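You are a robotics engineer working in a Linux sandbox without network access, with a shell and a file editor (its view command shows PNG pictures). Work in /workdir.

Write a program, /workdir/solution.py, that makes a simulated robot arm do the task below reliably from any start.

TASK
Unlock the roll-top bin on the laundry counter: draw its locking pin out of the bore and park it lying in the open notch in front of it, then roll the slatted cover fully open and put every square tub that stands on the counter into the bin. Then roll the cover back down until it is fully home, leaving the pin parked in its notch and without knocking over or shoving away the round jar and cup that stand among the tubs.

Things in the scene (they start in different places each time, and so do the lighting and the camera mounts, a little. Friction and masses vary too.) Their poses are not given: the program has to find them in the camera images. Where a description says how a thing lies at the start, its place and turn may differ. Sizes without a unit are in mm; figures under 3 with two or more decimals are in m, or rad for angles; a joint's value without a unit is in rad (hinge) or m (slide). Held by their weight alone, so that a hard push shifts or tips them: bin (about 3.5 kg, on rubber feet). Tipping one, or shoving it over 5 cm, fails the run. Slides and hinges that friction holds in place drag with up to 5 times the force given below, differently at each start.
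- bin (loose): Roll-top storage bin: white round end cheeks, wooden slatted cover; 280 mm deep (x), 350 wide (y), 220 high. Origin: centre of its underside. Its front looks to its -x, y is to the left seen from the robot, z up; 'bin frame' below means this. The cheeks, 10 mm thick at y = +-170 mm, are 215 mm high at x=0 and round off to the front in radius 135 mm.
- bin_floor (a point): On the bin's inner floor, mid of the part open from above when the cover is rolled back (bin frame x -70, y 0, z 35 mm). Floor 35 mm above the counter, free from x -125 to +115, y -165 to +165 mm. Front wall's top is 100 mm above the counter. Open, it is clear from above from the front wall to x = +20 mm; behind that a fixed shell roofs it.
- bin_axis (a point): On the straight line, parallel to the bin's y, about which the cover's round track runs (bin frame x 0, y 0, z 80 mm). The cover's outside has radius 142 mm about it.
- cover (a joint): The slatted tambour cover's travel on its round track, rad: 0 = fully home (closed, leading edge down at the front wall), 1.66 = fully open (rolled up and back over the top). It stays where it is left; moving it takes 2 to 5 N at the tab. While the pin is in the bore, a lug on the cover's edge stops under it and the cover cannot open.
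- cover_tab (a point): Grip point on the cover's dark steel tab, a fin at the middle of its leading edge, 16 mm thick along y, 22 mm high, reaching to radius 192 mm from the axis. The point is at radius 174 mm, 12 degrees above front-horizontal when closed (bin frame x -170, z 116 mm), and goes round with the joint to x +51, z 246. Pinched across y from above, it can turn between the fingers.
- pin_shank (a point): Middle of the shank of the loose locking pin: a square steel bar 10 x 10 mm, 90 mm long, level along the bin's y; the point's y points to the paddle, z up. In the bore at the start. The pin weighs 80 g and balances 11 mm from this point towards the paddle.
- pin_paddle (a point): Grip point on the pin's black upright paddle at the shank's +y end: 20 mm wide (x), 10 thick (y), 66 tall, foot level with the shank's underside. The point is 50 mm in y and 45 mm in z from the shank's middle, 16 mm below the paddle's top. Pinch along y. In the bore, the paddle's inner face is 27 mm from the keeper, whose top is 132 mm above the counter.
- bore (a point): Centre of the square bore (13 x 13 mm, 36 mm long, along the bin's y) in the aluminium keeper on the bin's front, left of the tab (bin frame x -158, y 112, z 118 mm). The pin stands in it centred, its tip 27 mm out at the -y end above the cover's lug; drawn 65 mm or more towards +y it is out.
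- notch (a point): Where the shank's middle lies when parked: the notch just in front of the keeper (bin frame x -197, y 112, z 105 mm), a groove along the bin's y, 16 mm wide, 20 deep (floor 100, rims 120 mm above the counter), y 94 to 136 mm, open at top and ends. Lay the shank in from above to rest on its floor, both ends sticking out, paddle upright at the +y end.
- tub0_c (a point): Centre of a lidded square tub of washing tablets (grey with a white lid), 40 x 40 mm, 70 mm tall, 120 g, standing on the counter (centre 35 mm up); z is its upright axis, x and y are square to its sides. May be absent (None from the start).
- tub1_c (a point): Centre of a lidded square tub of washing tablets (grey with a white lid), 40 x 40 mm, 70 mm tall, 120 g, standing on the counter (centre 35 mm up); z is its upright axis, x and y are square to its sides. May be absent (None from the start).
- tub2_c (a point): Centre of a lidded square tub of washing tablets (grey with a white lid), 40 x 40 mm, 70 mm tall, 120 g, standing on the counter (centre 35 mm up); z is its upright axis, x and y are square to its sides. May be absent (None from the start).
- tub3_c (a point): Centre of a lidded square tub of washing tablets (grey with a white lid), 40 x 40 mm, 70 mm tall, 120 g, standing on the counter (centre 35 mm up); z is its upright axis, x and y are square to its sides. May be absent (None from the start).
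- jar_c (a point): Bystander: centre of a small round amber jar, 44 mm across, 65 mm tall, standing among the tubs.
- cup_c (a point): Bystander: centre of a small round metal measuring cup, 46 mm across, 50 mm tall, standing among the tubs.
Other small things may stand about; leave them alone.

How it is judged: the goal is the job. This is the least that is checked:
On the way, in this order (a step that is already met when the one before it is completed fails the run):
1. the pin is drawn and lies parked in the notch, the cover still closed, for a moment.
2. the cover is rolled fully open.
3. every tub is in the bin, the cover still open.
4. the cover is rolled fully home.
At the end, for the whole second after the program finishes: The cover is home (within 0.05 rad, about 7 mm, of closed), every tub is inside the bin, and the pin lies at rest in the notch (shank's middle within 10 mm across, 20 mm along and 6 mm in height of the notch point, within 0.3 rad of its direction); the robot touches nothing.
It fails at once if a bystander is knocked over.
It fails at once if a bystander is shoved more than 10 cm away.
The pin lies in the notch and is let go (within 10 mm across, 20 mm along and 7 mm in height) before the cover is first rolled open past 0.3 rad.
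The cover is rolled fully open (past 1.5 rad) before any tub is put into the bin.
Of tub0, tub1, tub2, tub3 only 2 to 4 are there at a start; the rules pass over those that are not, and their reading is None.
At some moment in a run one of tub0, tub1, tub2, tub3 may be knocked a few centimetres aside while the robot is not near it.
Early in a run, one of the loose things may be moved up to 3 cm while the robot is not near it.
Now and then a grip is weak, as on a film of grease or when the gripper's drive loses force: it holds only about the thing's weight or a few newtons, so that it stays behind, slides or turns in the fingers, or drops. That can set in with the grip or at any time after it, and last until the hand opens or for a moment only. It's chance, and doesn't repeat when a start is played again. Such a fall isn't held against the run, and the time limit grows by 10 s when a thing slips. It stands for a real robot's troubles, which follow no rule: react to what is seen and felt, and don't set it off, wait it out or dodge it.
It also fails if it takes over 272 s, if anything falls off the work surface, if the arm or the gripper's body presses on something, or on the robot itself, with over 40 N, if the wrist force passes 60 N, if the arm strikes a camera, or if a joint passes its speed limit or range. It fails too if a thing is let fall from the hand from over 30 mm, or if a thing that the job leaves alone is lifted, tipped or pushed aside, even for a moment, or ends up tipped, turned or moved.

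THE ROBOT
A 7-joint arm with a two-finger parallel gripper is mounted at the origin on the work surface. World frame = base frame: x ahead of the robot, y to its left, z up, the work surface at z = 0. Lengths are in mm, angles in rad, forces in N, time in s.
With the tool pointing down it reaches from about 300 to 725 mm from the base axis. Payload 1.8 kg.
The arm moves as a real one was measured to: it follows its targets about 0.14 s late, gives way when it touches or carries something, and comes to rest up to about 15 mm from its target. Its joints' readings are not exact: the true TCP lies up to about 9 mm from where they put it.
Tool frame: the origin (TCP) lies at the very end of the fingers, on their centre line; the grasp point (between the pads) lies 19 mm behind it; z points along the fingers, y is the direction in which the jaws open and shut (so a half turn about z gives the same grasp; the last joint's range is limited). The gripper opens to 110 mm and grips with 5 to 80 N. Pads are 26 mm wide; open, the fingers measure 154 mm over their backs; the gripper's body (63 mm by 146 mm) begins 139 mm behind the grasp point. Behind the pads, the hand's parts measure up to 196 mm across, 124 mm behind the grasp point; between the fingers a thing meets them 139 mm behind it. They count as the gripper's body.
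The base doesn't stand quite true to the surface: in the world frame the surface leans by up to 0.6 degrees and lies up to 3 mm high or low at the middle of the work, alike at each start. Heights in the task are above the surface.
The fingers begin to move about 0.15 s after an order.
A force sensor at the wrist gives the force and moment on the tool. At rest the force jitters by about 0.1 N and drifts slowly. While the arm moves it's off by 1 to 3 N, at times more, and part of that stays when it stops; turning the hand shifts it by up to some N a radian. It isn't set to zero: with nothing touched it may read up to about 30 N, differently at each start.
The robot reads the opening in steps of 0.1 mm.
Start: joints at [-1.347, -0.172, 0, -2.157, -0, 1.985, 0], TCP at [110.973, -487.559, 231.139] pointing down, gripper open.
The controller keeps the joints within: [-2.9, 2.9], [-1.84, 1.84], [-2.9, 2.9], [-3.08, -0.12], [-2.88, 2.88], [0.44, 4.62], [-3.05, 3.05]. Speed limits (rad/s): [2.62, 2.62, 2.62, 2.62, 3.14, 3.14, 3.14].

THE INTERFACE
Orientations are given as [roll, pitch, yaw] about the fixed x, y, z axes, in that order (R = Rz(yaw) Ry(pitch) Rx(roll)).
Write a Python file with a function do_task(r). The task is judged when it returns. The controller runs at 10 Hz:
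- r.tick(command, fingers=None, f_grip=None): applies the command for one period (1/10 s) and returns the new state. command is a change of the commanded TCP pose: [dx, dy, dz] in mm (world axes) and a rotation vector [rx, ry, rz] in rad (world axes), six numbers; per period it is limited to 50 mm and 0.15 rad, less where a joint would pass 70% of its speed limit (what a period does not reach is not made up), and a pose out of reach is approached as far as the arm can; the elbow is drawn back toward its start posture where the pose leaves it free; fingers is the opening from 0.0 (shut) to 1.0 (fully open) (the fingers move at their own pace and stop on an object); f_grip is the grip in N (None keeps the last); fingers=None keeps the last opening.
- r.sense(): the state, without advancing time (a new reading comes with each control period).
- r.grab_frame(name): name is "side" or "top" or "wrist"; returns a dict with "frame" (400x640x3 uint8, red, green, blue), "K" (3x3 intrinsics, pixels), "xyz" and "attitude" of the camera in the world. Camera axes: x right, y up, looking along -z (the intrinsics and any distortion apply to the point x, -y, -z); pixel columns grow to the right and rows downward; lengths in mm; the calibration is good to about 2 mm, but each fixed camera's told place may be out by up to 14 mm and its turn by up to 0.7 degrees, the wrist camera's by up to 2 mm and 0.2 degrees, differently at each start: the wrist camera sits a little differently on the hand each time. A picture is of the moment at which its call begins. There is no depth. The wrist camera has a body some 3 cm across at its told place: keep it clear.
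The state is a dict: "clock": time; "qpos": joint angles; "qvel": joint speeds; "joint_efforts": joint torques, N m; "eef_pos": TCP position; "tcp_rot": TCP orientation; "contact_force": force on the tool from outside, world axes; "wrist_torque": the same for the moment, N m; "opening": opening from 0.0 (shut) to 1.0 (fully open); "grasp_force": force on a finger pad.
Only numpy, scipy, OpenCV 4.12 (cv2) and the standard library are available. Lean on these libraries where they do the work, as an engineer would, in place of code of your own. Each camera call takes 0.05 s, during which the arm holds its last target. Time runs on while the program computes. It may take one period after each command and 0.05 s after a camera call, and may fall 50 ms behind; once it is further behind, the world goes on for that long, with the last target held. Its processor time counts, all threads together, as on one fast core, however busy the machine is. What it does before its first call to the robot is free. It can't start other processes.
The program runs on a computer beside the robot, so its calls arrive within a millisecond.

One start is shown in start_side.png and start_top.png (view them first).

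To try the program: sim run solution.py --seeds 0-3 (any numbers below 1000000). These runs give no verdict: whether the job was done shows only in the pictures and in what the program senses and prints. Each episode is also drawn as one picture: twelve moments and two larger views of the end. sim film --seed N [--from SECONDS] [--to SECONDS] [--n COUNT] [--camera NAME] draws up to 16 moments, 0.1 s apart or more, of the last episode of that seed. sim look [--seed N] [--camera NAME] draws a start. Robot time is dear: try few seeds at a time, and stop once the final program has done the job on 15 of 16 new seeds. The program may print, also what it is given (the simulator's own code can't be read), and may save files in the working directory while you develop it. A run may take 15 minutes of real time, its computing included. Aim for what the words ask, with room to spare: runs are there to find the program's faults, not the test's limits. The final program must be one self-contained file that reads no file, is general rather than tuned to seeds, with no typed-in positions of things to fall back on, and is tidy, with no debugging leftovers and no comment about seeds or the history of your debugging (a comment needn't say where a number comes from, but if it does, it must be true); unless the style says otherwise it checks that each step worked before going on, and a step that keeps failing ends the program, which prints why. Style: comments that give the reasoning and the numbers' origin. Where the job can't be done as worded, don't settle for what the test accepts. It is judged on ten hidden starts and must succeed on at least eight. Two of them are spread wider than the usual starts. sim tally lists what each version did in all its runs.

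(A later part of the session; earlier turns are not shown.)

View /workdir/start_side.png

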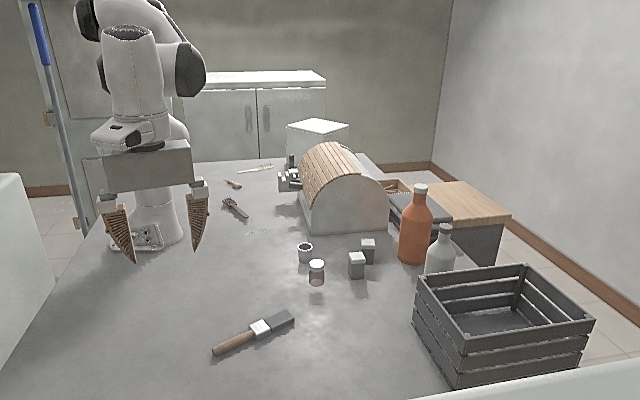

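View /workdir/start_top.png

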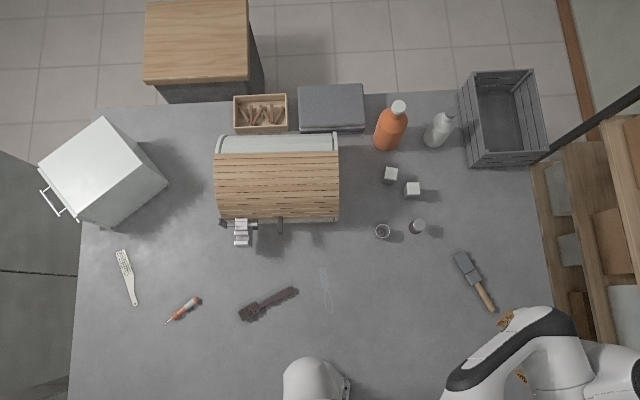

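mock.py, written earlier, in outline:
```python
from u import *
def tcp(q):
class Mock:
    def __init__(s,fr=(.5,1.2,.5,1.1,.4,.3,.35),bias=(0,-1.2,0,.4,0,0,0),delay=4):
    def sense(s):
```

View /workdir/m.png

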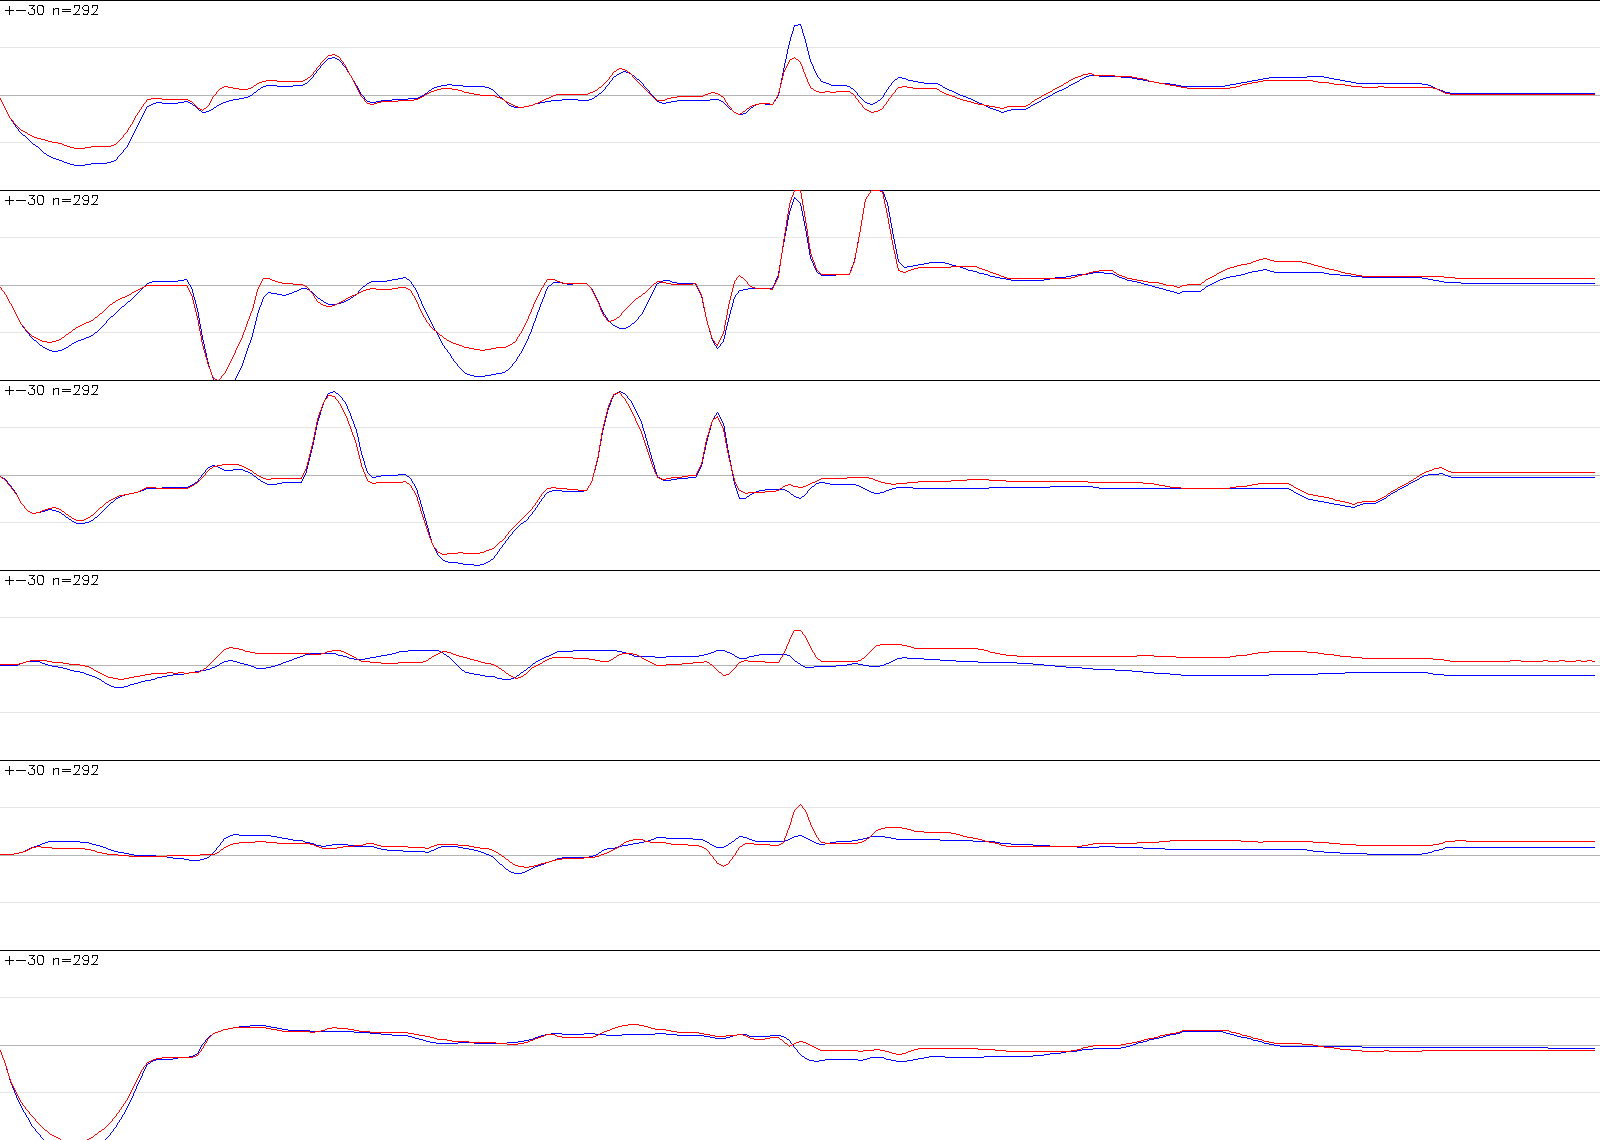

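```bash
cd /workdir; cat > t1.py <<'E'
from mock import *
import itertools,sys
from multiprocessing import Pool
def down(yaw): return Rot.from_euler('xyz',[np.pi,0,yaw])
FR=np.array([.3,1.1,.4,1.0,.35,.25,.3])
class A:
    def __init__(s,r,kp,ki,ff,kick):
        s.r=r;s.s=r.sense();s.p=s.s['eef_pos'].copy();s.R=Rot.from_euler('xyz',s.s['tcp_rot']);s.cp,s.cR=s.p,s.R
        s.I=np.zeros(6);s.h=[(s.p,s.R)]*3;s.k=kp,ki,ff,kick;s.log=[];s.sg=np.zeros(7)
    def step(s,p,R):
        kp,ki,ff,kick=s.k
        m=s.s['eef_pos'];mR=Rot.from_euler('xyz',s.s['tcp_rot'])
        er=[np.r_[a-m,(b*mR.inv()).as_rotvec()] for a,b in s.h[-3:-1]];e=.4*er[0]+.6*er[1];s.e=e
        q=s.s['qpos'];T,_,_=fk(q);Jf=S@jac(q,T[:3,3]+107*T[:3,2]);K=Jf.T@Kx@Jf+Kq;J=jac(q,m);Ji=np.linalg.pinv(J)
        v=Ji@np.r_[p-s.p,(R*s.R.inv()).as_rotvec()];eq=Ji@e
        s.sg=np.clip(s.sg+v/.001+kick*np.clip(eq/.002,-1,1)*(abs(s.s['qvel'])<.006),-1,1)
        s.I+=ki*e
        o=s.I+kp*e+ff*J@np.linalg.solve(K,FR*s.sg)
        cp,cR=p+o[:3],Rot.from_rotvec(o[3:])*R
        s.s=s.r.tick(np.r_[cp-s.cp,(cR*s.cR.inv()).as_rotvec()]);s.cp,s.cR=cp,cR;s.p,s.R=p,R;s.h.append((p,R));s.log.append(e)
    def go(s,p,R,v):
        p=np.array(p,float);p0=s.p.copy();R0=s.R;rv=(R*R0.inv()).as_rotvec()
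        n=int(max(np.linalg.norm(p-p0)/v,np.linalg.norm(rv)/0.8)*15)+2
        for i in range(1,n+1):
            u=i/n;u=u*u*(3-2*u); s.step(p0+u*(p-p0),Rot.from_rotvec(rv*u)*R0)
def run(k,pl=False,delay=6):
    a=A(Mock(delay=delay),*k);fin=[];slow=[]
    for p,v in [((400,290,260),300),((400,345,200),150),((400,345,140),60),((395,420,140),50),((355,415,155),50),((360,340,155),50),((360,340,130),25),((360,340,220),100),((600,-200,200),300),((600,-200,30),100),((603,-198,30),50)]:
        n=len(a.log);a.go(p,down(.1),v)
        if v<=100: slow+=a.log[n:]
        for i in range(8):a.step(a.p,a.R)
        fin+=a.log[-3:]
    L=np.array(a.log)
    if pl: plot([([L[:,j]*(1 if j<3 else 300)],8) for j in range(6)],'m.png')
    f=lambda x:(np.sqrt((np.array(x)[:,:3]**2).sum(1).mean()),1e3*np.sqrt((np.array(x)[:,3:]**2).sum(1).mean()))
    return k,np.r_[f(fin),f(slow),abs(L[:,:3]).max()]
if __name__=='__main__':
  for k,r in Pool(4).map(run,[(kp,ki,ff,kick) for kp in(0,.5,1) for ki in (.15,.3,.5) for ff,kick in((0,0),(.8,0),(.8,.3))]):print(k,r)
E
OMP_NUM_THREADS=1 python3 t1.py
```

```text
(0, 0.15, 0, 0) [ 2.783  7.192  4.189 10.805 12.068]
(0, 0.15, 0.8, 0) [2.482 6.    2.594 6.72  8.09 ]
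(0, 0.15, 0.8, 0.3) [2.323 6.133 2.342 6.533 8.198]
(0, 0.3, 0, 0) [ 2.802  7.891  4.88  13.943 13.657]
(0, 0.3, 0.8, 0) [ 2.938  8.009  3.41  11.608  8.35 ]
(0, 0.3, 0.8, 0.3) [2.675 7.3   2.812 9.803 6.909]
(0, 0.5, 0, 0) [ 5.425  9.583  5.161 13.377 10.898]
(0, 0.5, 0.8, 0) [ 6.424 12.007  6.439 16.827 12.237]
(0, 0.5, 0.8, 0.3) [ 4.364  8.025  4.814 10.994  9.807]
(0.5, 0.15, 0, 0) [ 1.928  4.665  3.198  7.978 10.193]
(0.5, 0.15, 0.8, 0) [1.807 4.148 1.813 4.928 7.285]
(0.5, 0.15, 0.8, 0.3) [1.691 3.996 1.609 4.581 7.374]
(0.5, 0.3, 0, 0) [2.291 4.    3.001 7.236 9.715]
(0.5, 0.3, 0.8, 0) [2.025 3.971 2.111 5.923 7.365]
(0.5, 0.3, 0.8, 0.3) [1.704 3.118 1.647 4.866 6.904]
(0.5, 0.5, 0, 0) [ 5.298  9.32   5.118  9.026 12.852]
(0.5, 0.5, 0.8, 0) [ 6.354 10.976  6.373 11.095 13.081]
(0.5, 0.5, 0.8, 0.3) [ 3.888  7.167  3.849  8.133 10.123]
(1, 0.15, 0, 0) [2.236 4.526 3.246 6.788 8.785]
(1, 0.15, 0.8, 0) [1.802 4.17  1.887 4.11  7.491]
(1, 0.15, 0.8, 0.3) [1.783 4.137 1.585 3.919 6.927]
(1, 0.3, 0, 0) [ 693.905 1668.619  572.858 1475.192 1536.492]
(1, 0.3, 0.8, 0) [ 518.594 1475.787  575.133 1569.534 1485.48 ]
(1, 0.3, 0.8, 0.3) [ 644.444 1601.425  578.23  1558.847 1435.724]
(1, 0.5, 0, 0) [ 858.797 2327.053  827.527 2349.679 1368.54 ]
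(1, 0.5, 0.8, 0) [ 795.048 2118.45   797.464 2176.101 1434.017]
(1, 0.5, 0.8, 0.3) [ 824.77  2085.039  878.137 2210.013 1370.992]
```

```bash
cd /workdir; OMP_NUM_THREADS=1 python3 -c "
from t1 import *
print(run((.5,.2,.8,.3),True))"
```

View /workdir/m.png

```text
((0.5, 0.2, 0.8, 0.3), array([1.711, 3.731, 1.614, 4.68 , 7.172]))
```

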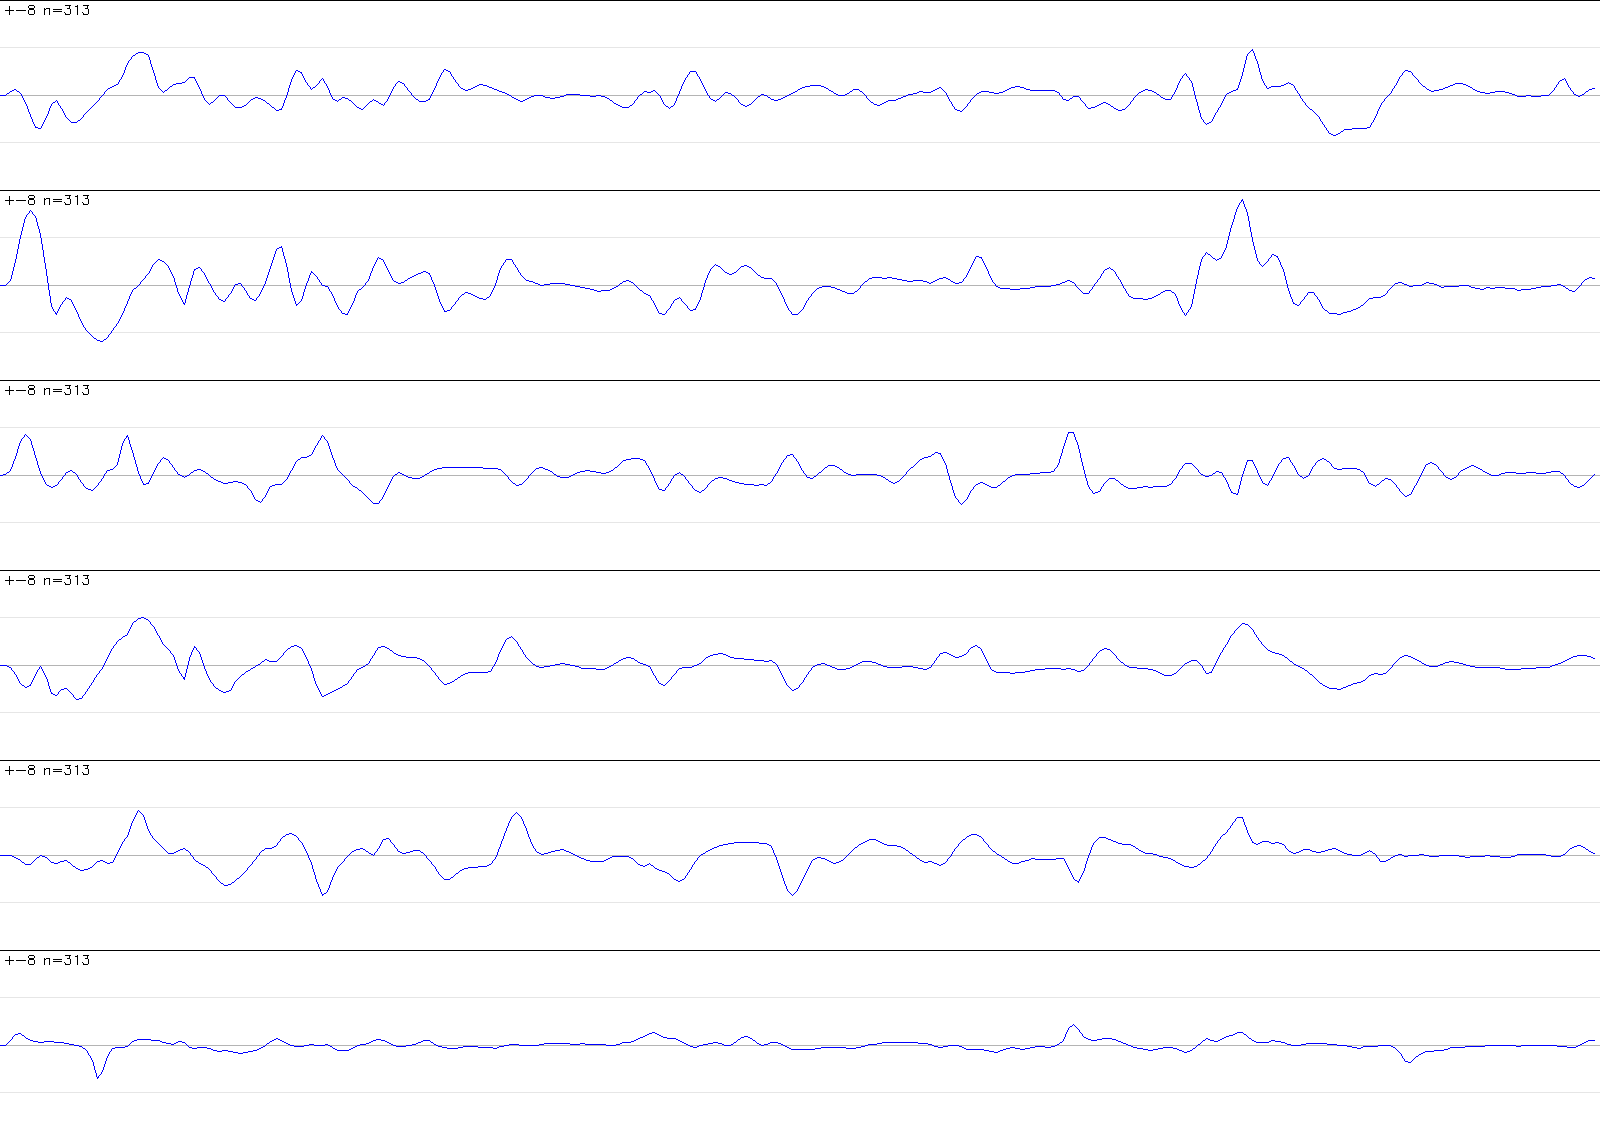

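```bash
cd /workdir; mkdir -p src; cat > src/0head.py <<'E'
"""Unlock a roll-top bin, put the square tubs in it and close it again.

Lengths are in mm, angles in rad, forces in N. The pose of a thing is
[x, y, z, yaw] in the world. Sizes are those of the task description unless
marked "measured", which means read off the camera pictures or the arm's log.

Everything is found by matching 3-D outlines to the edges in the pictures. The
wrist camera looks again just before each grasp: things may have been moved, and
a look from close by shares the arm's own position error, which then cancels.
"""
import itertools

import cv2
import numpy as np
from scipy.optimize import least_squares
from scipy.spatial.transform import Rotation as Rot

cv2.setNumThreads(1)
UP = np.array([0.0, 0.0, 1.0])


class StepFailed(Exception):
    """A step that cannot be made to work; the message says why."""


def to_world(pose, points):
    """Points given in the frame of a thing at `pose`, in the world."""
    return turned(points, pose[3]) + pose[:3]


def to_local(pose, points):
    return turned(np.asarray(points) - pose[:3], -pose[3])


def turned(points, yaw):
    c, s = np.cos(yaw), np.sin(yaw)
    return np.asarray(points, float) @ np.array([[c, s, 0], [-s, c, 0], [0, 0, 1]])


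def wrap(angle, period=2 * np.pi):
    return (angle + period / 2) % period - period / 2


def spread(half, step):
    """Evenly spaced values from -half to half."""
    n = int(round(half / step))
    return np.arange(-n, n + 1) * step


def grid(*axes):
    return np.stack(np.meshgrid(*axes, indexing="ij"), -1).reshape(-1, len(axes))

E
cat > src/1vision.py <<'E'

# ------------------------------------------------------------------ pictures

GREY, WARMTH = 0, 1    # picture layers: log brightness, and red over blue (wood)


class View:
    """One picture, its camera, and the edges in it."""

    def __init__(self, shot, state=None):
        self.K, self.eye = np.asarray(shot["K"]), np.asarray(shot["xyz"])
        self.R = Rot.from_euler("xyz", shot["attitude"]).as_matrix() * [1, -1, -1]
        self.rgb = shot["frame"]
        red, green, blue = cv2.split(self.rgb.astype(np.float32))
        total = red + green + blue + 45    # the offset keeps noise down in the dark
        # Both layers are ratios, so an edge is as strong in shadow as in light.
        self.layers = np.dstack([np.log(total), 4 * (red - blue) / total])
        self.usable = np.zeros(total.shape, np.uint8)
        self.usable[3:-6, 3:-3] = 1
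        if state is not None:
            self._mask_fingers(state)
        self._fields = {}

    def _mask_fingers(self, state):
        rot = Rot.from_euler("xyz", state["tcp_rot"])
        # Measured: a finger is a wedge 100 long, on a block 50 square.
        wedge = np.array([(x, y, z) for x in (-16, 16) for y, z in
                          ((-2, 3), (5, 3), (27, -55), (42, -100), (-2, -100), (-2, -135))])
        block = grid((-28, 28), (0, 60), (-100, -135))
        for side, part in itertools.product((-1, 1), (wedge, block)):
            corners = (part + [0, 55 * state["opening"], 0]) * [1, side, 1]
            pixels = self.project(rot.apply(corners) + state["eef_pos"])
            cv2.fillConvexPoly(self.usable, cv2.convexHull(pixels.astype(np.int32)), 0)

    def project(self, points):
        ray = (points - self.eye.astype(np.float32)) @ (self.R @ self.K.T).astype(np.float32)
        return ray[..., :2] / np.maximum(ray[..., 2:], 1)

    def on_plane(self, pixels, z):
        """Where the rays through these pixels cross the height z."""
        rays = np.c_[pixels, np.ones(len(pixels))] @ np.linalg.inv(self.K).T @ self.R.T
        return self.eye + rays * ((z - self.eye[2]) / rays[:, 2:])

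    def project_edges(self, points, tangents):
        """Pixels of edge points, and unit normals pointing to the edge's left."""
        pixels = self.project(points)
        along = self.project(points + tangents) - pixels
        du, dv = along[..., 0], along[..., 1]
        length = np.hypot(du, dv) + 1e-6
        return pixels, np.stack([dv / length, -du / length], -1)

    def field(self, blur):
        """Gradients of both layers, squashed so that every clear edge counts about 1."""
        if blur not in self._fields:
            smooth = cv2.GaussianBlur(self.layers, (0, 0), blur)
            gx = cv2.Sobel(smooth, -1, 1, 0, scale=1 / 8)
            gy = cv2.Sobel(smooth, -1, 0, 1, scale=1 / 8)
            # Half strength at a step of about 8 %, several times the pixel noise.
            gain = self.usable[..., None] / (np.hypot(gx, gy) + 0.03 / blur)
            self._fields[blur] = np.dstack([gx * gain, gy * gain])
        return self._fields[blur]


def sample(image, pixels, mode=cv2.INTER_LINEAR):
    return cv2.remap(image, np.ascontiguousarray(pixels, np.float32), None, mode)


# An outline is an array with one row per edge point: place (3), direction (3),
# layer, and sign (1: the layer is higher on the left, -1: lower, 0: either).

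def line(a, b, sign=0, layer=GREY, step=3.0):
    a, b = np.asarray(a, float), np.asarray(b, float)
    length = np.linalg.norm(b - a)
    n = max(2, int(length / step))
    margin = min(2.0 / length, 0.25)    # corners are rounded, so they are left out
    points = a + np.linspace(margin, 1 - margin, n)[:, None] * (b - a)
    return np.c_[points, np.tile([*(b - a) / length, layer, sign], (n, 1))]


def rectangle(x0, x1, y0, y1, z, sign=0, step=3.0):
    """Counter-clockwise from above, so sign 1 means brighter inside."""
    c = [(x0, y0, z), (x1, y0, z), (x1, y1, z), (x0, y1, z)]
    return np.vstack([line(c[i - 1], c[i], sign, step=step) for i in range(4)])


def circle(radius, z, sign=0, n=20, start=0.0, end=2 * np.pi, layer=GREY):
    a = start + (np.arange(n) + 0.5) / n * (end - start)
    c, s, one = np.cos(a), np.sin(a), np.ones(n)
    return np.c_[radius * c, radius * s, z * one, -s, c, 0 * one, layer * one, sign * one]


def placed(outline, poses):
    """World points and directions of an outline at each of several poses."""
    poses, outline = np.atleast_2d(poses).astype(np.float32), outline.astype(np.float32)
    c, s = np.cos(poses[:, 3:]), np.sin(poses[:, 3:])

    def spin(x, y, z):
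        return np.stack([c * x - s * y, s * x + c * y, z + 0 * c], -1)

    return spin(*outline[:, :3].T) + poses[:, None, :3], spin(*outline[:, 3:6].T)


def match(views, outline, poses, blur=0.8):
    """How well the outline lies on edges at each pose: about 0 (not) to 1.

    It is the mean over the points in sight, and 0 unless most are in some view.
    """
    poses = np.atleast_2d(poses)
    warm, sign = outline[:, 6] == WARMTH, outline[:, 7].astype(np.float32)
    total, seen = np.zeros(len(poses)), np.zeros(len(poses))
    for view, start in itertools.product(views, range(0, len(poses), 2000)):
        part = slice(start, start + 2000)
        pixels, normals = view.project_edges(*placed(outline, poses[part]))
        g = sample(view.field(blur), pixels)
        gx, gy = np.where(warm, g[..., 1], g[..., 0]), np.where(warm, g[..., 3], g[..., 2])
        across = gx * normals[..., 0] + gy * normals[..., 1]
        along = gx * normals[..., 1] - gy * normals[..., 0]
        # An edge that runs the wrong way counts against the match.
        fit = np.where(sign == 0, np.abs(across), across * sign) - 0.7 * np.abs(along)
        total[part] += fit.sum(1)
        seen[part] += sample(view.usable, pixels, cv2.INTER_NEAREST).sum(1)
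    return np.where(seen > 0.6 * len(outline), total / np.maximum(seen, 1), 0)


def best_match(views, outline, poses, blur):
    return poses[np.argmax(match(views, outline, poses, blur))]


def refine(views, outline, pose, sigma, reach=(3.0, 2.0, 1.5)):
    """Least-squares fit of the pose to the nearest edges, to a fraction of a pixel.

    `sigma` is how far each of x, y, z, yaw is expected to be from the first
    guess; `reach` is how many pixels far edges are sought, round by round.
    """
    guess, sigma = np.array(pose, float), np.asarray(sigma, float)
    warm, sign = outline[:, 6:7] == WARMTH, outline[:, 7:8]
    change = np.zeros(4)
    for limit in reach:
        offsets, pairs = spread(limit + 0.5, 0.25), []
        for view in views:
            pixels, normals = (a[0] for a in
                               view.project_edges(*placed(outline, guess + change * sigma)))
            probe = pixels[:, None] + offsets[:, None] * normals[:, None]
            smooth = cv2.GaussianBlur(view.layers, (0, 0), 0.7)
            step = (sample(smooth, probe + 0.6 * normals[:, None])
                    - sample(smooth, probe - 0.6 * normals[:, None]))
            step = np.where(warm, step[..., 1], step[..., 0])
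            step = np.where(sign == 0, np.abs(step), step * sign)
            k = np.argmax(step * np.exp(-0.25 * (offsets / limit) ** 2), 1)
            rows = np.arange(len(k))
            good = ((step[rows, k] > 0.03) & (np.abs(offsets[k]) <= limit)
                    & sample(view.usable, probe, cv2.INTER_NEAREST).all(1))
            pairs.append((view, outline[good, :3], probe[rows, k][good], normals[good]))

        def residuals(x):
            at = guess + x * sigma
            return np.concatenate([((view.project(to_world(at, p)) - found) * n).sum(1)
                                   for view, p, found, n in pairs] + [x])

        change = least_squares(residuals, change, loss="soft_l1", f_scale=0.5, max_nfev=8).x
    return guess + change * sigma

E
cat > dv.py <<'E'
import pickle,glob
for f_ in sorted(glob.glob('src/[0-4]*.py')): exec(open(f_).read())
np.set_printoptions(precision=3,suppress=True,linewidth=170)
def V(f): return View(f,f['s'] if f['xyz'][2]<900 and f['xyz'][1]>-1000 else None)
def draw(v,items,k=4,crop=None,mask=False):
    im=v.rgb[...,::-1].copy()
    if mask: im[v.usable==0]//=2
    im=cv2.resize(im,None,fx=k,fy=k,interpolation=cv2.INTER_CUBIC)
    for (o,p),c in zip(items,itertools.cycle([(0,0,255),(0,255,0),(255,0,0),(0,255,255),(255,0,255),(255,255,0)])):
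        for u in (v.project(placed(o,p)[0][0])+.5)*k-.5: cv2.circle(im,(int(round(u[0])),int(round(u[1]))),1,c,-1)
    if crop: x,y,w,h=crop; x=int(np.clip(x,0,640-w));y=int(np.clip(y,0,400-h)); im=im[y*k:(y+h)*k,x*k:(x+w)*k]
    return im
def mont(I,n,fn='m.png'):
    I=list(I)
    while len(I)%n:I.append(I[0]*0)
    cv2.imwrite(fn,np.vstack([np.hstack(I[i:i+n]) for i in range(0,len(I),n)]))
E
cat > t2.py <<'E'
from dv import *
import time
F,L=pickle.load(open('d/e1.pk','rb'))
def on_track(a,r,y,lift=0): return np.array([-r*np.cos(a)+lift*np.sin(a),y,80+r*np.sin(a)+lift*np.cos(a)])
a=np.radians(12)
tab=np.vstack([line(on_track(a,146,8,11),on_track(a,192,8,11)),line(on_track(a,192,8,11),on_track(a,192,-8,11)),line(on_track(a,192,-8,11),on_track(a,146,-8,11))])
parts=[rectangle(-175.5,-140.5,94,130,132,1),rectangle(-216,-205,94,136,120,1),line((-189,136,120),(-189,94,120),1),rectangle(-168,-148,157,167,177.5),tab]
ends=[line(on_track(t,142,y),on_track(t+.12,142,y),int(np.sign(-y)),WARMTH) for y in(-175,175) for t in np.arange(.3,1.6,.12)]
O=np.vstack(parts);I=[]
for i in range(5,10):
    v=V(F[i]);t=time.time()
    p=best_match([v],O,np.array([582,215,0,.13])+grid(spread(30,2.5),spread(30,2.5),[0],spread(.03,.03)),1.3)
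    t1=time.time();p=refine([v],O,p,[5,5,5,.05]);print(p,to_world(p,[-158,112,118]),match([v],O,p),t1-t,time.time()-t1)
    u=v.project(to_world(p,[-158,80,118]));I.append(draw(v,[(O,p),(np.vstack(ends),p)],4,(u[0]-110,u[1]-80,240,140)))
I.append(cv2.resize(draw(v,[(O,p),(np.vstack(ends),p)],2,mask=True),(960,560)))
mont(I,2)
E
python3 t2.py
```

View /workdir/m.png

```text
[589.604 193.583   6.908   0.117] [419.639 286.428 124.908] [0.697] 0.07166695594787598 0.04057717323303223
[588.659 193.306   6.102   0.116] [418.775 286.297 124.102] [0.642] 0.05302309989929199 0.03391528129577637
[588.268 192.736   4.754   0.119] [418.124 285.252 122.754] [0.635] 0.05322909355163574 0.028909683227539062
[588.587 192.798   5.97    0.112] [419.017 286.36  123.97 ] [0.633] 0.04069948196411133 0.026554584503173828
[589.526 193.95    8.22    0.118] [419.44  286.574 126.22 ] [0.737] 0.04227590560913086 0.03058600425720215
```

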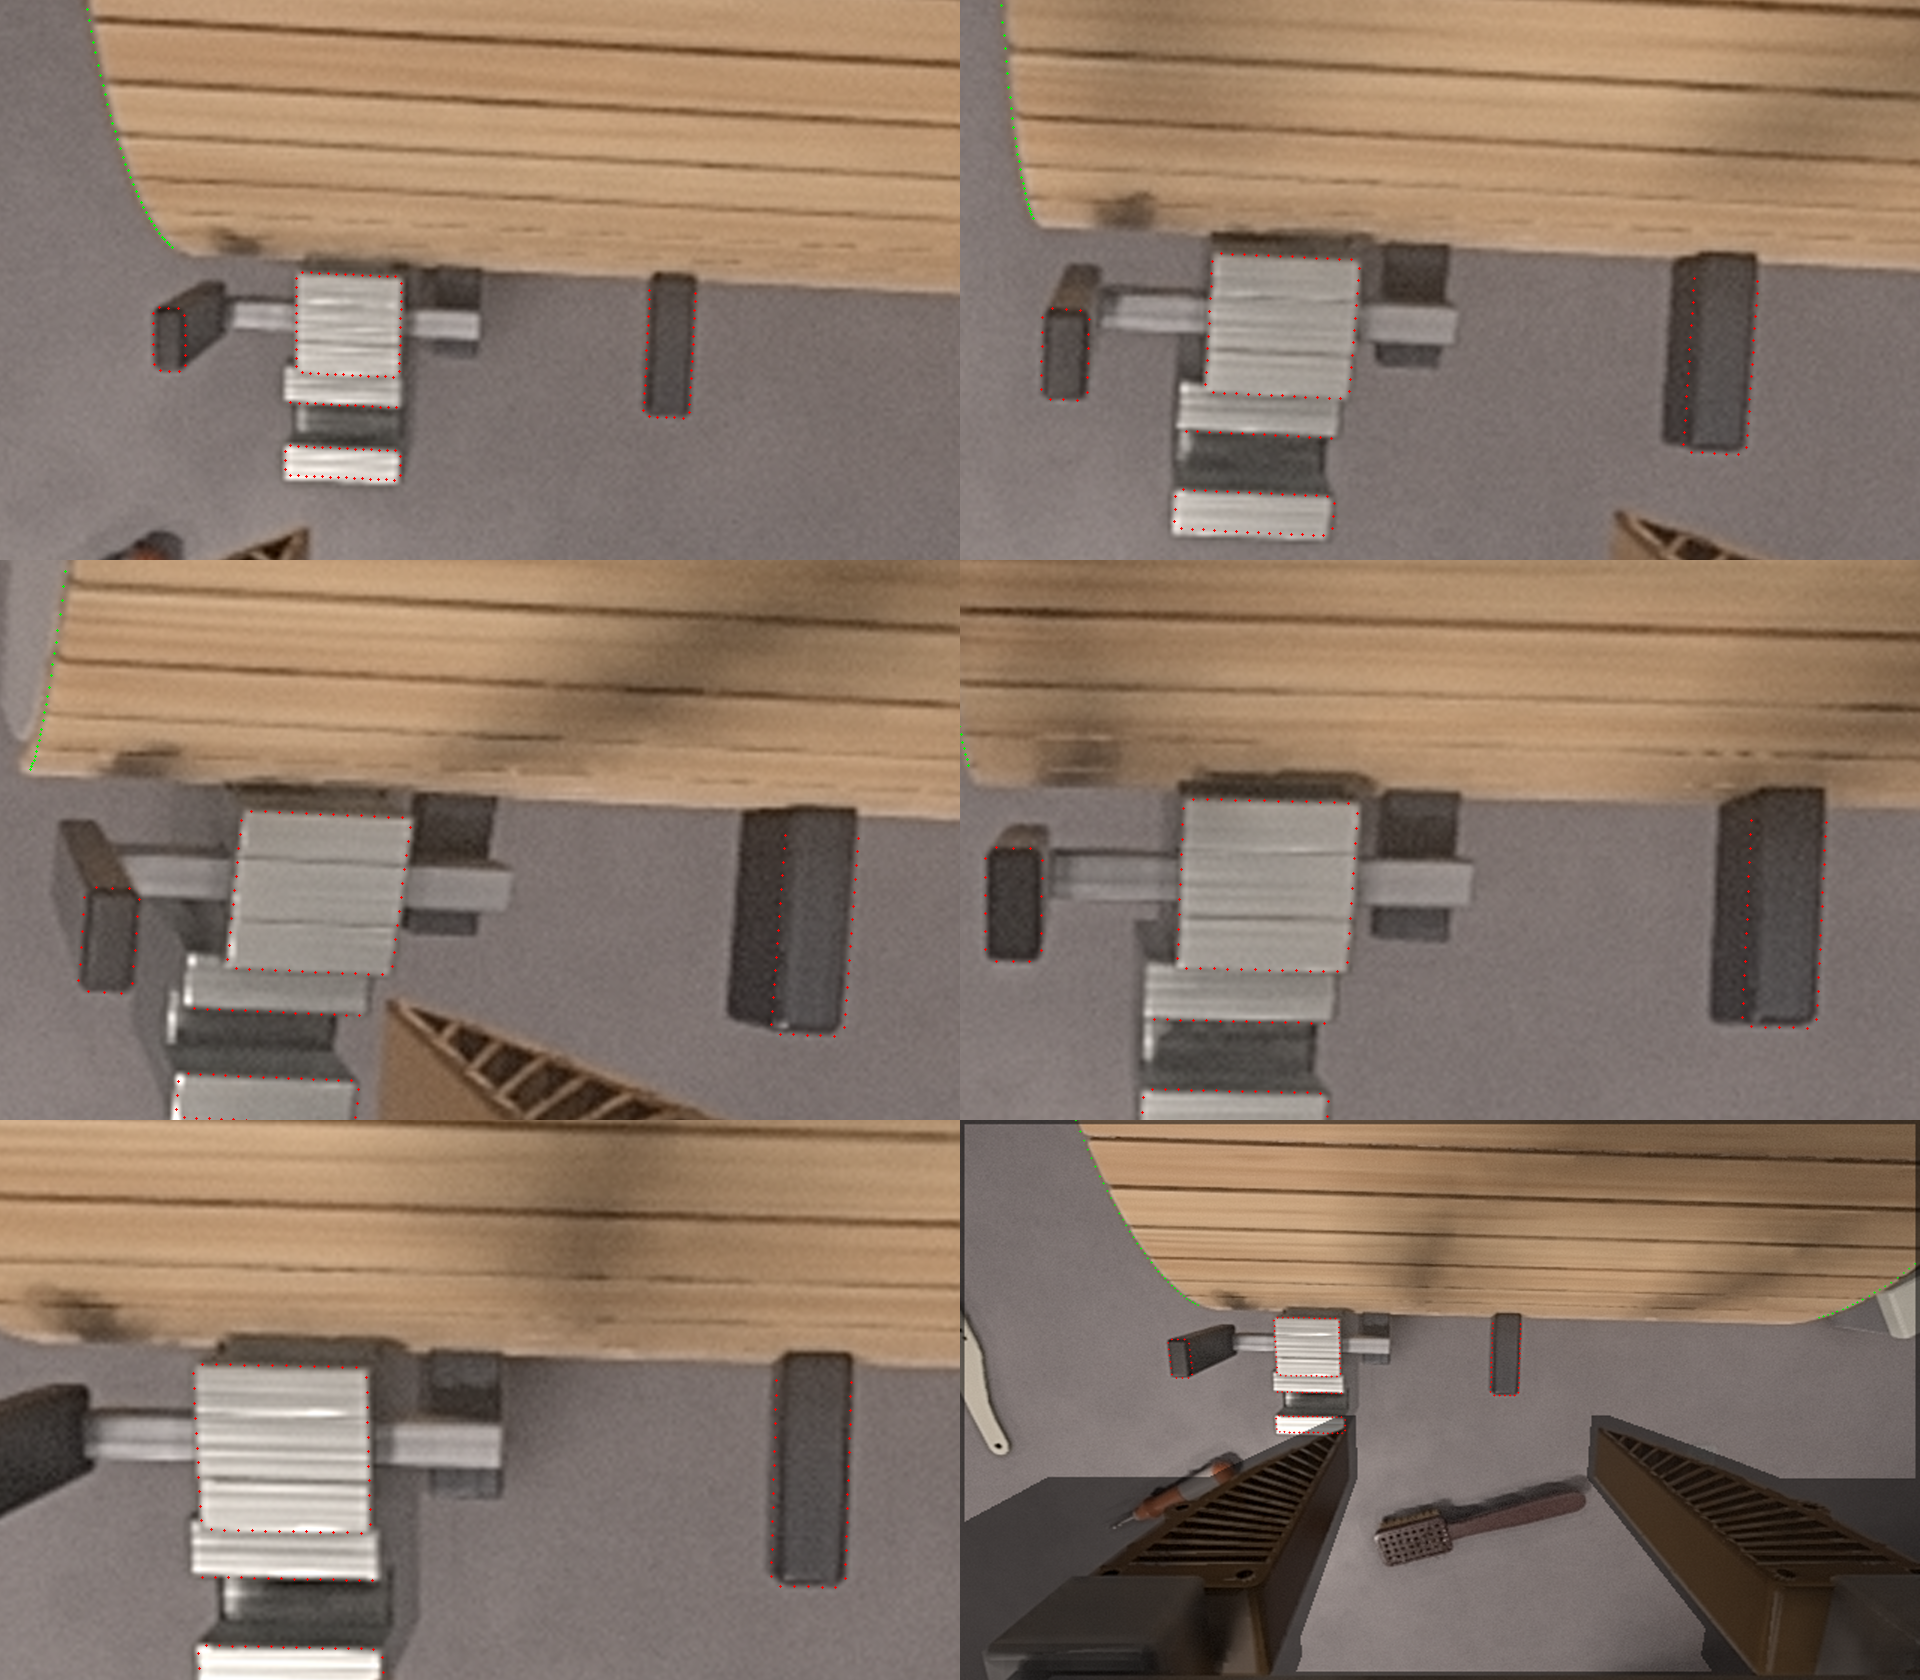

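```bash
cd /workdir; cat > t3.py <<'E'
from dv import *
import time
F,L=pickle.load(open('d/e1.pk','rb'))
def on_track(a,r,y,lift=0): return np.array([-r*np.cos(a)+lift*np.sin(a),y,80+r*np.sin(a)+lift*np.cos(a)])
B=np.array([589,193.3,6,.117])
for i,rng in ((5,np.arange(1.7,2.1,.01)),(2,np.arange(0,.3,.01))):
    v=V(F[i]);s=[match([v],line(on_track(t,142,-170),on_track(t,142,-100),0,WARMTH),B)[0] for t in rng];print(rng[np.argmax(s)],max(s))
W=[V(F[i]) for i in (2,3)]
I=[]
for name,O,ang in (('tub',rectangle(-21,21,-21,21,70,1,8),spread(.66,.26)),('jar',circle(21,65,1,16),[0]),('cup',circle(23,50,1,16),[0])):
    t=time.time();G=grid(np.arange(280,720,4),np.arange(-560,50,4),[4],ang);s=match(W,O,G,1.3);print(name,time.time()-t)
    for k in range(6):
        j=np.argmax(s);p=refine(W,O,G[j],[3,3,5,.2]);print('  ',round(s[j],2),p,match(W,O,p),[match([w],O,p) for w in W]);s[np.hypot(*(G[:,:2]-G[j,:2]).T)<30]=0
        if k<2:I.append((O,p))
mont([draw(V(F[i]),I,3,(100,0,540,260)) for i in(2,3,4)],1)
E
python3 t3.py
```

View /workdir/m.png

```text
1.79 0.6269643617712933
0.07 0.6040109966112219
tub 0.6220207214355469
   0.49 [ 528.549 -445.834    0.069   -0.424] [0.585] [array([0.615]), array([0.555])]
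   0.41 [ 497.043 -107.837   -5.428    0.654] [0.589] [array([0.558]), array([0.621])]
   0.15 [340.025  48.01    3.996   0.398] [0.12] [array([0.12]), array([0.])]
   0.13 [ 476.014 -379.043    3.639   -0.262] [0.136] [array([0.131]), array([0.142])]
   0.12 [291.059  11.224   3.546   0.538] [0.141] [array([0.]), array([0.])]
   0.12 [ 327.743 -543.129    3.097    0.351] [0.083] [array([0.085]), array([0.])]
jar 0.08082962036132812
   0.54 [ 543.098 -200.959   -0.619   -0.293] [0.603] [array([0.566]), array([0.639])]
   0.45 [ 528.348 -444.698    6.954   -0.   ] [0.395] [array([0.407]), array([0.382])]
   0.45 [ 496.733 -108.145    2.939    0.   ] [0.397] [array([0.405]), array([0.388])]
   0.2 [292.162   9.123   5.893   0.   ] [0.172] [array([0.172]), array([0.])]
   0.15 [643.426  27.665   3.432   0.   ] [0.161] [array([0.]), array([0.161])]
   0.14 [288.728  43.274   1.421  -0.   ] [0.268] [array([0.268]), array([0.])]
cup 0.08047056198120117
   0.55 [ 475.472 -383.205   -0.484   -0.   ] [0.745] [array([0.741]), array([0.75])]
   0.43 [ 531.456 -451.596    4.568   -0.   ] [0.378] [array([0.429]), array([0.328])]
   0.38 [ 496.696 -107.204   10.078   -0.121] [0.338] [array([0.376]), array([0.3])]
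   0.26 [ 545.587 -200.557    7.496    0.036] [0.18] [array([0.173]), array([0.188])]
   0.18 [285.188  17.728   5.329  -0.   ] [0.149] [array([0.149]), array([0.])]
   0.15 [ 321.129 -471.972    4.48     0.   ] [0.015] [array([0.]), array([0.])]
```

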